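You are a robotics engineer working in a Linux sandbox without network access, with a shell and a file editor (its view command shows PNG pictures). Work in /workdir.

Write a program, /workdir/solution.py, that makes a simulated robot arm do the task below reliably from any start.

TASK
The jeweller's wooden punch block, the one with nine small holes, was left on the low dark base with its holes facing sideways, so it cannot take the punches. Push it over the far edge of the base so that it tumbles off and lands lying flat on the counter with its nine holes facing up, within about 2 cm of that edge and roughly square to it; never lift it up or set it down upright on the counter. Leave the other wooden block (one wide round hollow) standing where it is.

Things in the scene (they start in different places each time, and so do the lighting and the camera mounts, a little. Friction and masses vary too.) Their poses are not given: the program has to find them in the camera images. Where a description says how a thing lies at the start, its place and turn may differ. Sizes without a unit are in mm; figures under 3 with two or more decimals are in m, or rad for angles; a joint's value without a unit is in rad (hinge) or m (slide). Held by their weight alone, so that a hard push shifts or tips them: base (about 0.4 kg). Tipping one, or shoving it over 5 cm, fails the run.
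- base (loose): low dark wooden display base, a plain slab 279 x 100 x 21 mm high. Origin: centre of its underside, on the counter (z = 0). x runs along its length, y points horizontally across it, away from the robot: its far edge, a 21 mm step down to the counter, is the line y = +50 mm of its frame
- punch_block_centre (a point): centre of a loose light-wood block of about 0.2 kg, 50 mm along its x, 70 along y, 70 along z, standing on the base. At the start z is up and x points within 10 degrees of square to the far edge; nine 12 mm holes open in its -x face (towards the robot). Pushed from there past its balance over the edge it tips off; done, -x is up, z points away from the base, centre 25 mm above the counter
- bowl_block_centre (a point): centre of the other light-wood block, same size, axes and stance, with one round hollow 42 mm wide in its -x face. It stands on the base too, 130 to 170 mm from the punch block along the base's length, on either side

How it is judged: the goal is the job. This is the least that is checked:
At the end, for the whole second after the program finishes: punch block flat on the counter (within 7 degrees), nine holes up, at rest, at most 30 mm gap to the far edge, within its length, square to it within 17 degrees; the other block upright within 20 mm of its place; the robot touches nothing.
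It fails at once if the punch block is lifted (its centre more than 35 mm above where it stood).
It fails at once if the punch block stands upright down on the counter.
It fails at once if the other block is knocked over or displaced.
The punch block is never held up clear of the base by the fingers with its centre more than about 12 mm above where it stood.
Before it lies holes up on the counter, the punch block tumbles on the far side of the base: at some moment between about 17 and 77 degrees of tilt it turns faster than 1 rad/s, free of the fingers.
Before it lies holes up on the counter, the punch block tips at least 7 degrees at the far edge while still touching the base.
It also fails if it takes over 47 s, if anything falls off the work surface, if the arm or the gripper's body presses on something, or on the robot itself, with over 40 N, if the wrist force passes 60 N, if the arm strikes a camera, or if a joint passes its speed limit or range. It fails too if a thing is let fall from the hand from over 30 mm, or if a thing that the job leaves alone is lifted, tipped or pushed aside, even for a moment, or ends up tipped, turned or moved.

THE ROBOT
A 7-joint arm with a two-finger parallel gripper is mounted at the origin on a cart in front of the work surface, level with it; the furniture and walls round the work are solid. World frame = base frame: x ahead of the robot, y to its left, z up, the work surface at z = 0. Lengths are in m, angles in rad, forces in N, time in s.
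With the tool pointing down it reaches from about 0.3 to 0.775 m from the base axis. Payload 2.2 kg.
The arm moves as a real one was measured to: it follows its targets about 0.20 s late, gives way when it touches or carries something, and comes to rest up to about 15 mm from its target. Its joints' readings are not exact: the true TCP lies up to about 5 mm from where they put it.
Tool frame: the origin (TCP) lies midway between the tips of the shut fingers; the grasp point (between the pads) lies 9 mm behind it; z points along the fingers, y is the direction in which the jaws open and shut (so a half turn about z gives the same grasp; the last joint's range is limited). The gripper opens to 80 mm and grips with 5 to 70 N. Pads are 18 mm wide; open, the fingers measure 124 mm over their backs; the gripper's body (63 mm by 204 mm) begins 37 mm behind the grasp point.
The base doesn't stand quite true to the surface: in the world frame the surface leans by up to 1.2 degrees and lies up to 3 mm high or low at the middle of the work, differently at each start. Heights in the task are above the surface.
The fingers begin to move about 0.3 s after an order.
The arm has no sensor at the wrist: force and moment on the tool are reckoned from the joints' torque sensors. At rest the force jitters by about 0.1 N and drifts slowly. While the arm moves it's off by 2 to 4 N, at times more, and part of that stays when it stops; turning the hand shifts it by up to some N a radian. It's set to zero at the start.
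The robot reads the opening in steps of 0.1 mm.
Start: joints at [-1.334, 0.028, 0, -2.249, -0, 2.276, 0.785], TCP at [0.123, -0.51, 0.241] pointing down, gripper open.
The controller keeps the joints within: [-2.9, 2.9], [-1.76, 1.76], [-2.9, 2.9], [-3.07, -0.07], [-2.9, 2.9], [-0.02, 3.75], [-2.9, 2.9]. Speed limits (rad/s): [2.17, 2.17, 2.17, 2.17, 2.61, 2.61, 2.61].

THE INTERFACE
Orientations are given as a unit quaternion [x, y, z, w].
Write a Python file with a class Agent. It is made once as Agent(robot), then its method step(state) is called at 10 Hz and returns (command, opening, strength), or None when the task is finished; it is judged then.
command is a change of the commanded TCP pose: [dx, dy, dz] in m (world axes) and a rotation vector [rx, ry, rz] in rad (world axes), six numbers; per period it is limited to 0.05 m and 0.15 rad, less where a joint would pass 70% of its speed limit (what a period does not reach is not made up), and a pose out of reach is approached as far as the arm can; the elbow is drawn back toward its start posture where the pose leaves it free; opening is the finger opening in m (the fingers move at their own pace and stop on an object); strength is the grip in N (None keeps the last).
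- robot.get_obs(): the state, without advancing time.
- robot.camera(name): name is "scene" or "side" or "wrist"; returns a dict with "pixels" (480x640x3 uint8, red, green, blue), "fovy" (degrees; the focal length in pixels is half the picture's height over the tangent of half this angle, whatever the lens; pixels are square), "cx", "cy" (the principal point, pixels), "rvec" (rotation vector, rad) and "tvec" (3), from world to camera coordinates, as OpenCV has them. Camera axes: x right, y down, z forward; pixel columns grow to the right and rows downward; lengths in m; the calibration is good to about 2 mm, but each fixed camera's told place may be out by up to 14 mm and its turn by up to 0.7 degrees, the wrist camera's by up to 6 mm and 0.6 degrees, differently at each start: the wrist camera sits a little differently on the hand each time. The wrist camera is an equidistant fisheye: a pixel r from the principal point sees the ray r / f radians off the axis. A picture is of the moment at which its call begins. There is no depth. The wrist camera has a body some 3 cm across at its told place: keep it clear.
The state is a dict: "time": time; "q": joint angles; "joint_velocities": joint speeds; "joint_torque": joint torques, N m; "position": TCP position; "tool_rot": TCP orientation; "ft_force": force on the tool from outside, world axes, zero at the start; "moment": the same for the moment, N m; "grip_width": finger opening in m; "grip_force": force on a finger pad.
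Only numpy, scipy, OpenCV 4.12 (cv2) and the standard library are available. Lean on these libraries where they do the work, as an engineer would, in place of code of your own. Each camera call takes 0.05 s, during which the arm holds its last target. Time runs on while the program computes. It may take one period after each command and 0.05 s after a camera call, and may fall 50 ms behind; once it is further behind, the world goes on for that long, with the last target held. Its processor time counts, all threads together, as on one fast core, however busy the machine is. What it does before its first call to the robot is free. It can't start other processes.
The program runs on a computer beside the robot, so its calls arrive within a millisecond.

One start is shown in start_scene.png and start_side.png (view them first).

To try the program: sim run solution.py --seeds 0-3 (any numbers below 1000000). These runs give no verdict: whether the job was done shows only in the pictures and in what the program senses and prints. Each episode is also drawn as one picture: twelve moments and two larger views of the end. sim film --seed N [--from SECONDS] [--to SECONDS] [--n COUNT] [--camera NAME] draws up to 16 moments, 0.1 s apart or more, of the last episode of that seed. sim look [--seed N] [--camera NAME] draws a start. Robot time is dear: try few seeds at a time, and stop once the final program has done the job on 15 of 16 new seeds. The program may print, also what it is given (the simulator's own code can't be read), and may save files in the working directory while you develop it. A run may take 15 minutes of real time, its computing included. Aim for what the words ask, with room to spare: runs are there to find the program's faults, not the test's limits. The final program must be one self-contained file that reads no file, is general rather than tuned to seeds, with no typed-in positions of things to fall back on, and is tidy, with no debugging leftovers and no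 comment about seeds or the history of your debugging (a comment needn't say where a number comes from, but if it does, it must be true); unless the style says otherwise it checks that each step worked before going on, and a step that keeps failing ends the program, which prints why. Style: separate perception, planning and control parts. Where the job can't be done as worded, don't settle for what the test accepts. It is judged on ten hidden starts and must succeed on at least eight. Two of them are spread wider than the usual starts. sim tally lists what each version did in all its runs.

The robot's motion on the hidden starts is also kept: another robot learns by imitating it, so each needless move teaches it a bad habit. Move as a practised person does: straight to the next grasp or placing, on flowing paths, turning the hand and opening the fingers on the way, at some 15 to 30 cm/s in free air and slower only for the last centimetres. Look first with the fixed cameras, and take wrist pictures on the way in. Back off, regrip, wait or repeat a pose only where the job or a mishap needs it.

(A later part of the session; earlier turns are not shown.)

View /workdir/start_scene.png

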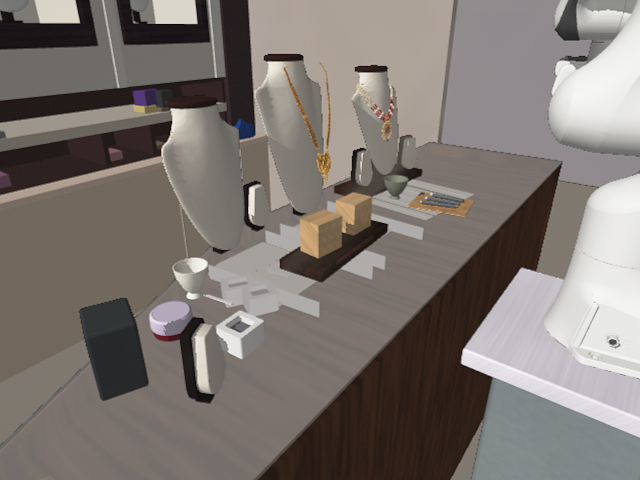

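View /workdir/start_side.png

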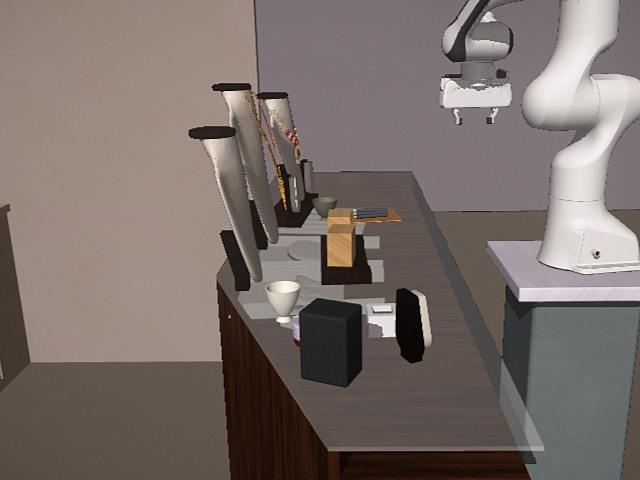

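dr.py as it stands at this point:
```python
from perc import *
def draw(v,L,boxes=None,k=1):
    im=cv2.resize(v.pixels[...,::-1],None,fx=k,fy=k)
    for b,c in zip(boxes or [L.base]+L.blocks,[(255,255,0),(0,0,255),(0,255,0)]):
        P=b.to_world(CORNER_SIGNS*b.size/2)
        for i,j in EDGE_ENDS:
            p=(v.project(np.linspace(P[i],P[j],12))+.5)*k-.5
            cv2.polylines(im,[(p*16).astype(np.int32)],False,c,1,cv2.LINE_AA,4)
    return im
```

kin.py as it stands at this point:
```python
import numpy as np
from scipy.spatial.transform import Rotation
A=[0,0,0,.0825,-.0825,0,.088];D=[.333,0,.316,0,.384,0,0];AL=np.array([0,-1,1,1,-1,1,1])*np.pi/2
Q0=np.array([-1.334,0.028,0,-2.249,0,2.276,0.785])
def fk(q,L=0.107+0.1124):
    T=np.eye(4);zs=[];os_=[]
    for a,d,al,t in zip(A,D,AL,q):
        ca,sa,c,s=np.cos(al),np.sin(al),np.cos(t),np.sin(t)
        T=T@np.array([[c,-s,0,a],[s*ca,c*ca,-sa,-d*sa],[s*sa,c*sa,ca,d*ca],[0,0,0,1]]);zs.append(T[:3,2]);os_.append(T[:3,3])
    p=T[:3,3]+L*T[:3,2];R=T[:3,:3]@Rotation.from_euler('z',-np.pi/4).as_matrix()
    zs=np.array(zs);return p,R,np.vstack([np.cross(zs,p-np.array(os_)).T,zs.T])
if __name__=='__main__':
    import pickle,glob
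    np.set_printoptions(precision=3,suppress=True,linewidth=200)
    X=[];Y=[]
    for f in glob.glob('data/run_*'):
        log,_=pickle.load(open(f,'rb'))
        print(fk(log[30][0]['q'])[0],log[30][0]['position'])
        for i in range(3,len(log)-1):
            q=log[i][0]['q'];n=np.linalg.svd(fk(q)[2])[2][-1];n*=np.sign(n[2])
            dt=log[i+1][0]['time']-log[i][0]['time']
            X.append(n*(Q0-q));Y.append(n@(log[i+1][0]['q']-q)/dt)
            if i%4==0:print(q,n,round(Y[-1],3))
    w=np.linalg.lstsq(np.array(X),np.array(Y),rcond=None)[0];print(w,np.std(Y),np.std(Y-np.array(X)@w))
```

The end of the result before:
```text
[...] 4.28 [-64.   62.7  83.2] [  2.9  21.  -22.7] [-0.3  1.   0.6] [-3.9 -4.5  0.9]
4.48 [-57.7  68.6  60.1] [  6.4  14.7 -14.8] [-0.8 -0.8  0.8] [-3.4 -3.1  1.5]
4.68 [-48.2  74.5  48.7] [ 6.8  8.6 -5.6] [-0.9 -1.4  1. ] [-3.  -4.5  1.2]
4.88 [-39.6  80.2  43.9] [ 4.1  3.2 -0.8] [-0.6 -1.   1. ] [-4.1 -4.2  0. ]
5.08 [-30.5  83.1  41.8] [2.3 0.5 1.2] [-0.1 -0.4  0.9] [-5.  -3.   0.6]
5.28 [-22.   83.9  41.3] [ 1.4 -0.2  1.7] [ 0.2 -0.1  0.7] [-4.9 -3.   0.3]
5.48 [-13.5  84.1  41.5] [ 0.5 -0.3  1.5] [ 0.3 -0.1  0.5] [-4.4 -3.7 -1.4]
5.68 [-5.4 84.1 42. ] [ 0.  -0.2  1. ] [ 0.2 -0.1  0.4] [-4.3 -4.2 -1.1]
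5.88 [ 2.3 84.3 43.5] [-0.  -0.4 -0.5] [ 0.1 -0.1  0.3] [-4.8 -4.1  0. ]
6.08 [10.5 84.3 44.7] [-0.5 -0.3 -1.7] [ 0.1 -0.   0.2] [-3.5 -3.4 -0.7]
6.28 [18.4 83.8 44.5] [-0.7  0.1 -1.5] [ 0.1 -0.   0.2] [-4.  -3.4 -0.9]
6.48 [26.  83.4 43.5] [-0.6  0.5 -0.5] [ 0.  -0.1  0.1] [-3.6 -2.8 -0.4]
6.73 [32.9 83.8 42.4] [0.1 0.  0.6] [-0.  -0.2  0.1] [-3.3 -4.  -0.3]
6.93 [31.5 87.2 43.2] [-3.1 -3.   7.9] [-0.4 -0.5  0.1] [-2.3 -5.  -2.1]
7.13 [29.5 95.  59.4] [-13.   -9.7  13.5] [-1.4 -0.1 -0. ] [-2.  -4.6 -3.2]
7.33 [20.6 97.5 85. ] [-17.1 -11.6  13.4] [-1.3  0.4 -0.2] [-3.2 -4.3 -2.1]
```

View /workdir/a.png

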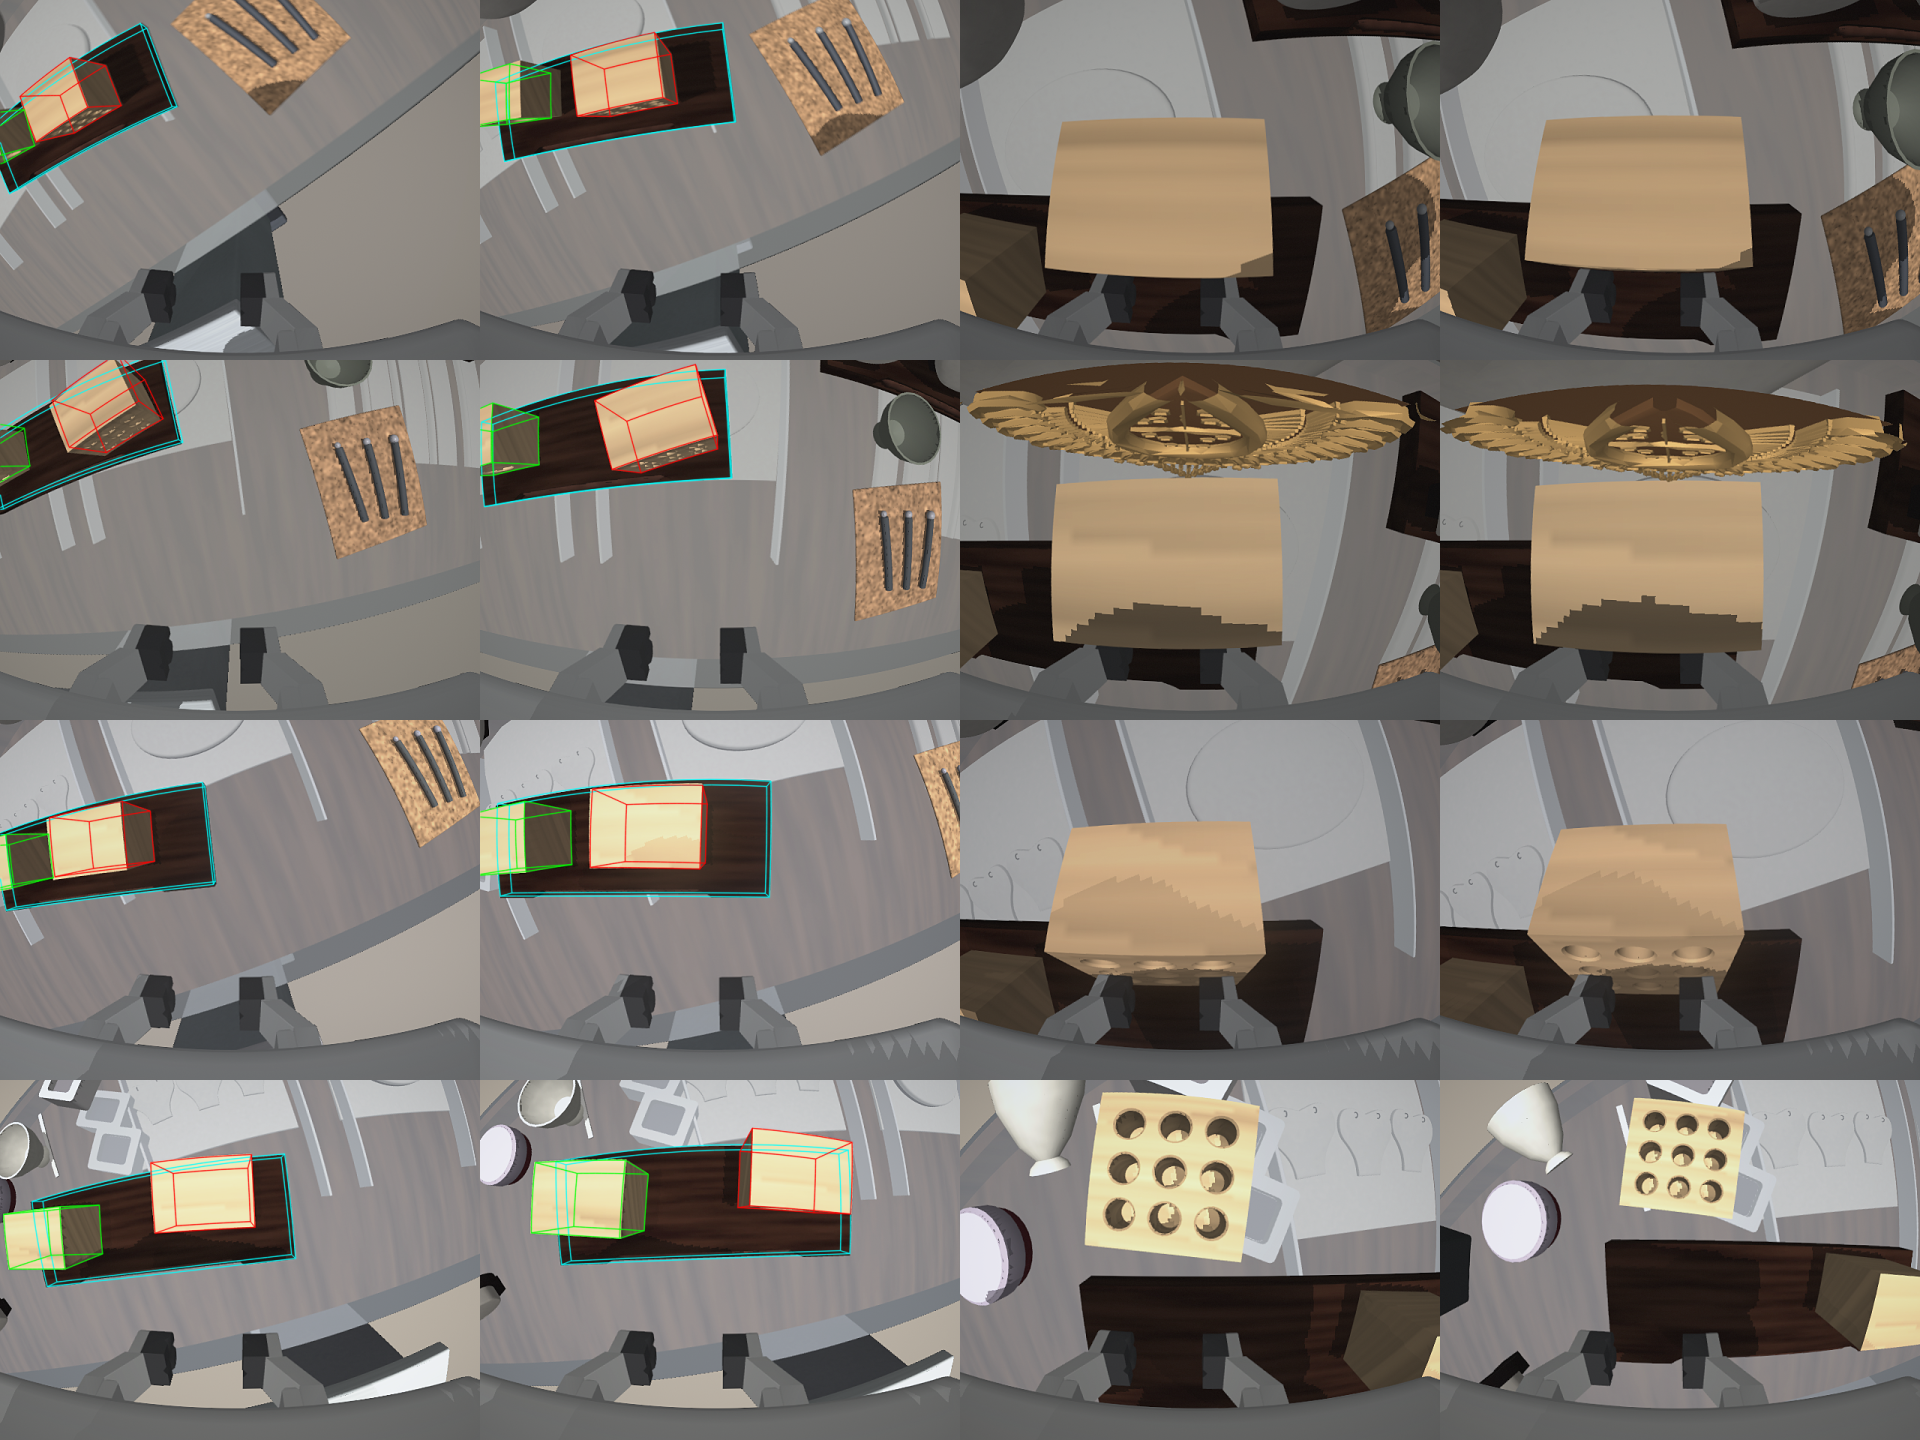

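```bash
cd /workdir; cat > t7.py <<'E'
import pickle,glob
from dr import *
np.set_printoptions(precision=3,suppress=True,linewidth=200)
log,shots=pickle.load(open('data/run_0.534_-0.061.pkl','rb'))
print('cam',View(shots[-1][2],True).eye,log[-1][0]['position'])
a,b=log[-16][0],log[-1][0];print(b['ft_force']-a['ft_force'],b['moment']-a['moment'])
ims=[]
for f,y in (('data/start_0_866.pkl',-.14),('data/start_0_866.pkl',.16)):
    v=View(pickle.load(open(f,'rb'))['side']);z,x=np.mgrid[.4:0:-.0005,.85:.5:-.0005]
    im=v.sample(v.pixels[...,::-1].copy(),np.stack([x,0*x+y,z],-1))
    for xx in np.arange(.55,.85,.05):c=int((.85-xx)/.0005);cv2.line(im,(c,0),(c,800),(0,255,0));cv2.putText(im,'%.2f'%xx,(c,15),0,.5,(0,255,255))
    for zz in np.arange(.05,.4,.05):c=int((.4-zz)/.0005);cv2.line(im,(0,c),(700,c),(0,255,0));cv2.putText(im,'%.2f'%zz,(0,c),0,.5,(0,255,255))
    ims.append(im)
cv2.imwrite('a.png',np.hstack(ims))
cv2.imwrite('b.png',cv2.resize(shots[3][2]['pixels'][330:480,120:440,::-1],None,fx=4,fy=4,interpolation=cv2.INTER_CUBIC))
E
python3 t7.py; time sim look --seed 100 --camera scene
```

View /workdir/a.png

View /workdir/b.png

```text
cam [ 0.629 -0.157  0.168] [ 0.562 -0.147  0.064]
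[-9.172  0.205  3.784] [0.009 2.214 0.064]
picture: /workdir/pics/look_1.png

real	0m2.840s
user	0m0.035s
sys	0m0.001s
```

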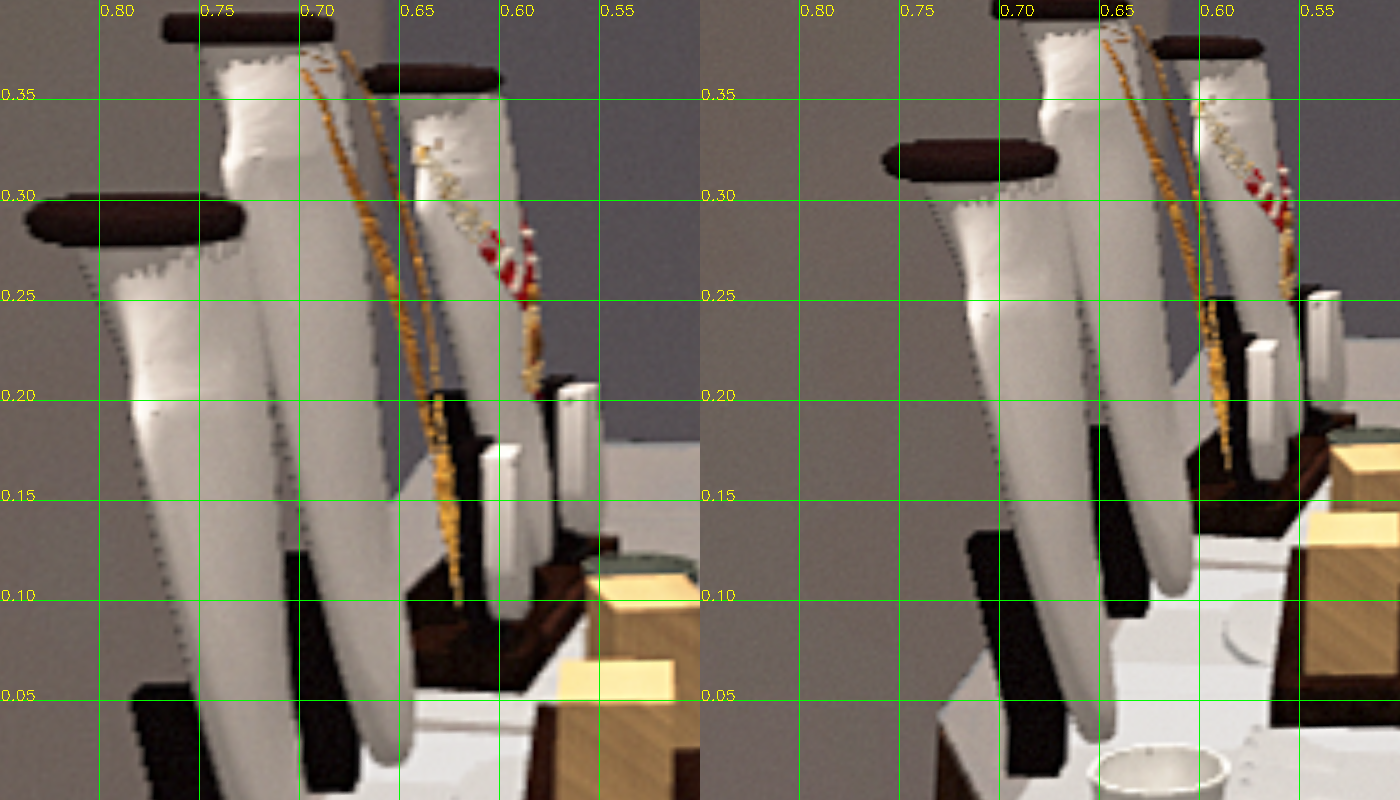

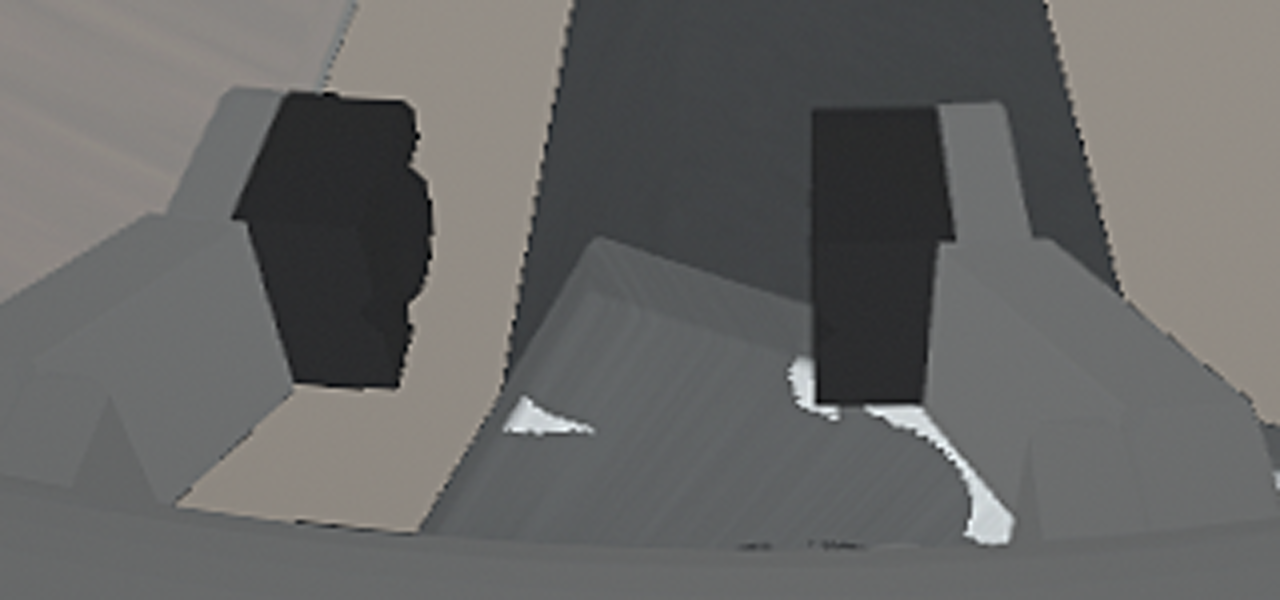

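```bash
cd /workdir; cat > t8.py <<'E'
import pickle
from kin import *
np.set_printoptions(precision=2,suppress=True,linewidth=200)
for nm in ('0.534_-0.061','0.477_0.001'):
    log,shots=pickle.load(open('data/run_%s.pkl'%nm,'rb'));print(nm)
    for l in log[-18:]:
        s=l[0];print('%.2f'%s['time'],s['position']*1e3,s['ft_force'],s['moment'],s['joint_torque'])
    a,b=log[-6][0],log[-1][0];J=fk(b['q'])[2];print(np.linalg.lstsq(J.T,-(b['joint_torque']-a['joint_torque']),rcond=None)[0],b['ft_force']-a['ft_force'],b['moment']-a['moment'])
E
python3 t8.py; sim film --seed 3 --from 4.8 --to 6.3 --n 4 --camera side;  python3 - <<'E'
import pickle,cv2
E
for s in $(seq 101 124); do sim look --seed $s --camera side >/dev/null; done; ls pics | head -50
```

```text
0.534_-0.061
4.62 [ 525.32 -150.58   65.35] [-6.03 -0.59 -0.62] [-0.01  0.79 -0.05] [  1.27 -36.1    1.81  18.72  -1.19   2.85   0.35]
4.72 [ 529.25 -150.3    65.45] [-6.38 -0.18 -0.83] [-0.02  0.81 -0.04] [  1.16 -36.59   1.69  19.1   -1.15   2.94   0.34]
4.82 [ 533.22 -149.92   65.56] [-6.45  0.29 -0.46] [ 0.01  0.81 -0.02] [  0.87 -36.78   1.38  19.19  -1.1    2.94   0.37]
4.92 [ 537.17 -149.55   65.72] [-6.54 -0.05 -0.59] [ 0.    0.84 -0.03] [  1.06 -37.11   1.57  19.3   -1.12   2.95   0.36]
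5.02 [ 541.09 -149.2    66.04] [-6.62 -0.18 -0.74] [-0.01  0.89 -0.03] [  1.12 -37.6    1.64  19.57  -1.11   3.01   0.36]
5.12 [ 545.04 -148.9    66.52] [-5.45 -0.38 -0.62] [-0.01  0.8  -0.04] [  1.06 -37.52   1.53  19.17  -1.09   2.86   0.36]
5.22 [ 549.18 -148.53   66.94] [-5.45 -0.06 -1.31] [ 0.02  0.79 -0.02] [  0.84 -38.13   1.3   19.45  -1.05   2.93   0.37]
5.32 [ 553.39 -148.11   67.17] [-4.78 -0.03 -0.99] [-0.01  0.69 -0.03] [  0.66 -38.12   1.11  19.21  -1.02   2.81   0.37]
5.42 [ 557.6  -147.63   67.06] [-4.35 -0.32 -1.64] [-0.01  0.64 -0.04] [  0.9  -38.62   1.34  19.24  -1.05   2.8    0.36]
5.52 [ 560.47 -147.04   65.89] [-6.91 -0.46 -0.71] [-0.1   1.27 -0.1 ] [  1.09 -39.37   1.69  20.06  -1.09   3.21   0.29]
5.62 [ 561.14 -147.55   64.62] [-9.11  0.5   2.18] [ 0.12  1.65 -0.  ] [  1.34 -38.9    1.8   20.52  -1.06   3.26   0.35]
5.72 [ 561.33 -147.56   64.57] [-10.29   0.24   1.89] [ 0.01  1.95 -0.  ] [  1.4  -38.77   1.85  21.11  -1.     3.53   0.37]
5.87 [ 561.42 -147.55   64.53] [-10.76   0.17   2.18] [0.01 2.05 0.  ] [  1.55 -38.87   1.98  21.36  -1.     3.56   0.35]
6.02 [ 561.52 -147.52   64.48] [-11.49   0.34   2.01] [0.01 2.19 0.01] [  1.63 -39.06   2.04  21.78  -0.99   3.69   0.37]
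6.17 [ 561.68 -147.46   64.38] [-12.77   0.49   2.76] [0.02 2.43 0.03] [  1.69 -39.16   2.11  22.2   -0.98   3.84   0.39]
6.32 [ 561.83 -147.39   64.3 ] [-13.45   0.36   2.54] [0.01 2.59 0.04] [  1.88 -39.28   2.29  22.59  -0.98   4.     0.37]
6.47 [ 561.99 -147.36   64.26] [-14.6    0.44   2.9 ] [0.01 2.82 0.05] [  2.02 -39.41   2.44  23.04  -0.98   4.17   0.38]
6.62 [ 562.09 -147.3    64.19] [-15.62   0.5    3.32] [0.02 3.03 0.05] [  2.12 -39.46   2.54  23.45  -0.97   4.32   0.37]
[-5.26  0.33  1.11  0.04 -0.16  0.05] [-4.86  0.33  1.14] [0.01 0.98 0.04]
0.477_0.001
4.42 [449.38 -40.45  63.65] [ 1.65 -0.72  1.44] [-0.02  0.04  0.09] [  0.68 -25.43   1.2   12.     1.7    1.71  -0.32]
4.52 [453.85 -41.33  63.61] [ 1.7  -0.58  0.98] [-0.01  0.03  0.1 ] [  0.7  -25.95   1.23  12.17   1.69   1.57  -0.29]
4.62 [458.11 -42.63  63.46] [ 1.59 -0.    1.35] [0.1  0.05 0.09] [  0.52 -26.29   0.99  12.31   1.69   1.49  -0.32]
4.72 [462.18 -44.17  63.43] [1.66 0.18 1.05] [0.17 0.02 0.1 ] [  0.41 -26.73   0.87  12.48   1.7    1.46  -0.32]
4.82 [466.17 -45.73  63.55] [ 1.76 -0.12  2.2 ] [0.11 0.03 0.12] [  0.55 -26.64   1.02  12.3    1.71   1.4   -0.3 ]
4.92 [470.17 -47.29  63.86] [2.86 0.43 1.43] [ 0.14 -0.17  0.09] [  0.31 -26.89   0.73  12.17   1.69   1.22  -0.33]
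5.02 [474.5  -49.05  64.15] [2.85 0.4  1.08] [ 0.19 -0.23  0.08] [  0.28 -27.44   0.73  12.35   1.67   1.23  -0.36]
5.12 [478.95 -50.7   64.52] [2.38 0.43 1.29] [ 0.21 -0.17  0.08] [  0.31 -27.85   0.73  12.67   1.68   1.28  -0.35]
5.22 [483.35 -52.14  65.06] [3.13 0.47 1.76] [ 0.22 -0.31  0.1 ] [  0.26 -27.66   0.64  12.24   1.68   1.07  -0.35]
5.32 [487.74 -53.36  65.63] [ 3.38 -0.07  2.43] [ 0.13 -0.38  0.12] [  0.45 -27.59   0.86  12.01   1.68   0.99  -0.32]
5.42 [492.02 -54.42  65.94] [3.59 0.44 2.53] [ 0.16 -0.42  0.09] [  0.19 -27.93   0.56  12.08   1.67   0.93  -0.36]
5.52 [496.35 -55.62  66.38] [ 4.26 -0.04  3.53] [ 0.05 -0.55  0.1 ] [  0.39 -27.57   0.73  11.35   1.66   0.71  -0.33]
5.67 [500.81 -57.04  66.71] [ 4.37 -0.23  3.53] [ 0.04 -0.62  0.07] [  0.39 -28.03   0.77  11.37   1.64   0.7   -0.36]
5.82 [502.06 -57.45  66.66] [ 4.3 -0.1  4.1] [ 0.07 -0.66  0.07] [  0.35 -27.82   0.62  11.38   1.65   0.66  -0.38]
5.97 [502.05 -57.42  66.44] [ 4.3  -0.23  4.64] [ 0.02 -0.66  0.07] [  0.39 -27.63   0.6   11.07   1.66   0.62  -0.37]
6.12 [502.06 -57.44  66.28] [ 4.23 -0.21  6.16] [-0.01 -0.74  0.08] [  0.43 -27.48   0.54  10.69   1.66   0.55  -0.37]
6.27 [502.15 -57.47  66.19] [ 4.53 -0.32  7.44] [-0.05 -0.8   0.08] [  0.5  -27.23   0.53  10.22   1.64   0.47  -0.37]
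6.42 [502.23 -57.52  66.1 ] [ 4.41 -0.74  8.67] [-0.12 -0.83  0.08] [  0.62 -27.     0.62   9.84   1.64   0.43  -0.35]
[ 2.83 -0.92  2.01  0.64  0.62  0.17] [ 0.04 -0.5   5.14] [-0.16 -0.21  0.01]
picture: /workdir/pics/part_2_3.png
film_10_0.png
film_10_1.png
film_16_0.png
film_16_1.png
film_16_2.png
film_16_3.png
film_16_4.png
film_16_5.png
look_1.png
look_10.png
look_11.png
look_12.png
look_13.png
look_14.png
look_15.png
look_16.png
look_17.png
look_18.png
look_19.png
look_2.png
look_20.png
look_21.png
look_22.png
look_23.png
look_24.png
look_25.png
look_3.png
look_4.png
look_5.png
look_6.png
look_7.png
look_8.png
look_9.png
part_0_0.png
part_1_1.png
part_2_3.png
```

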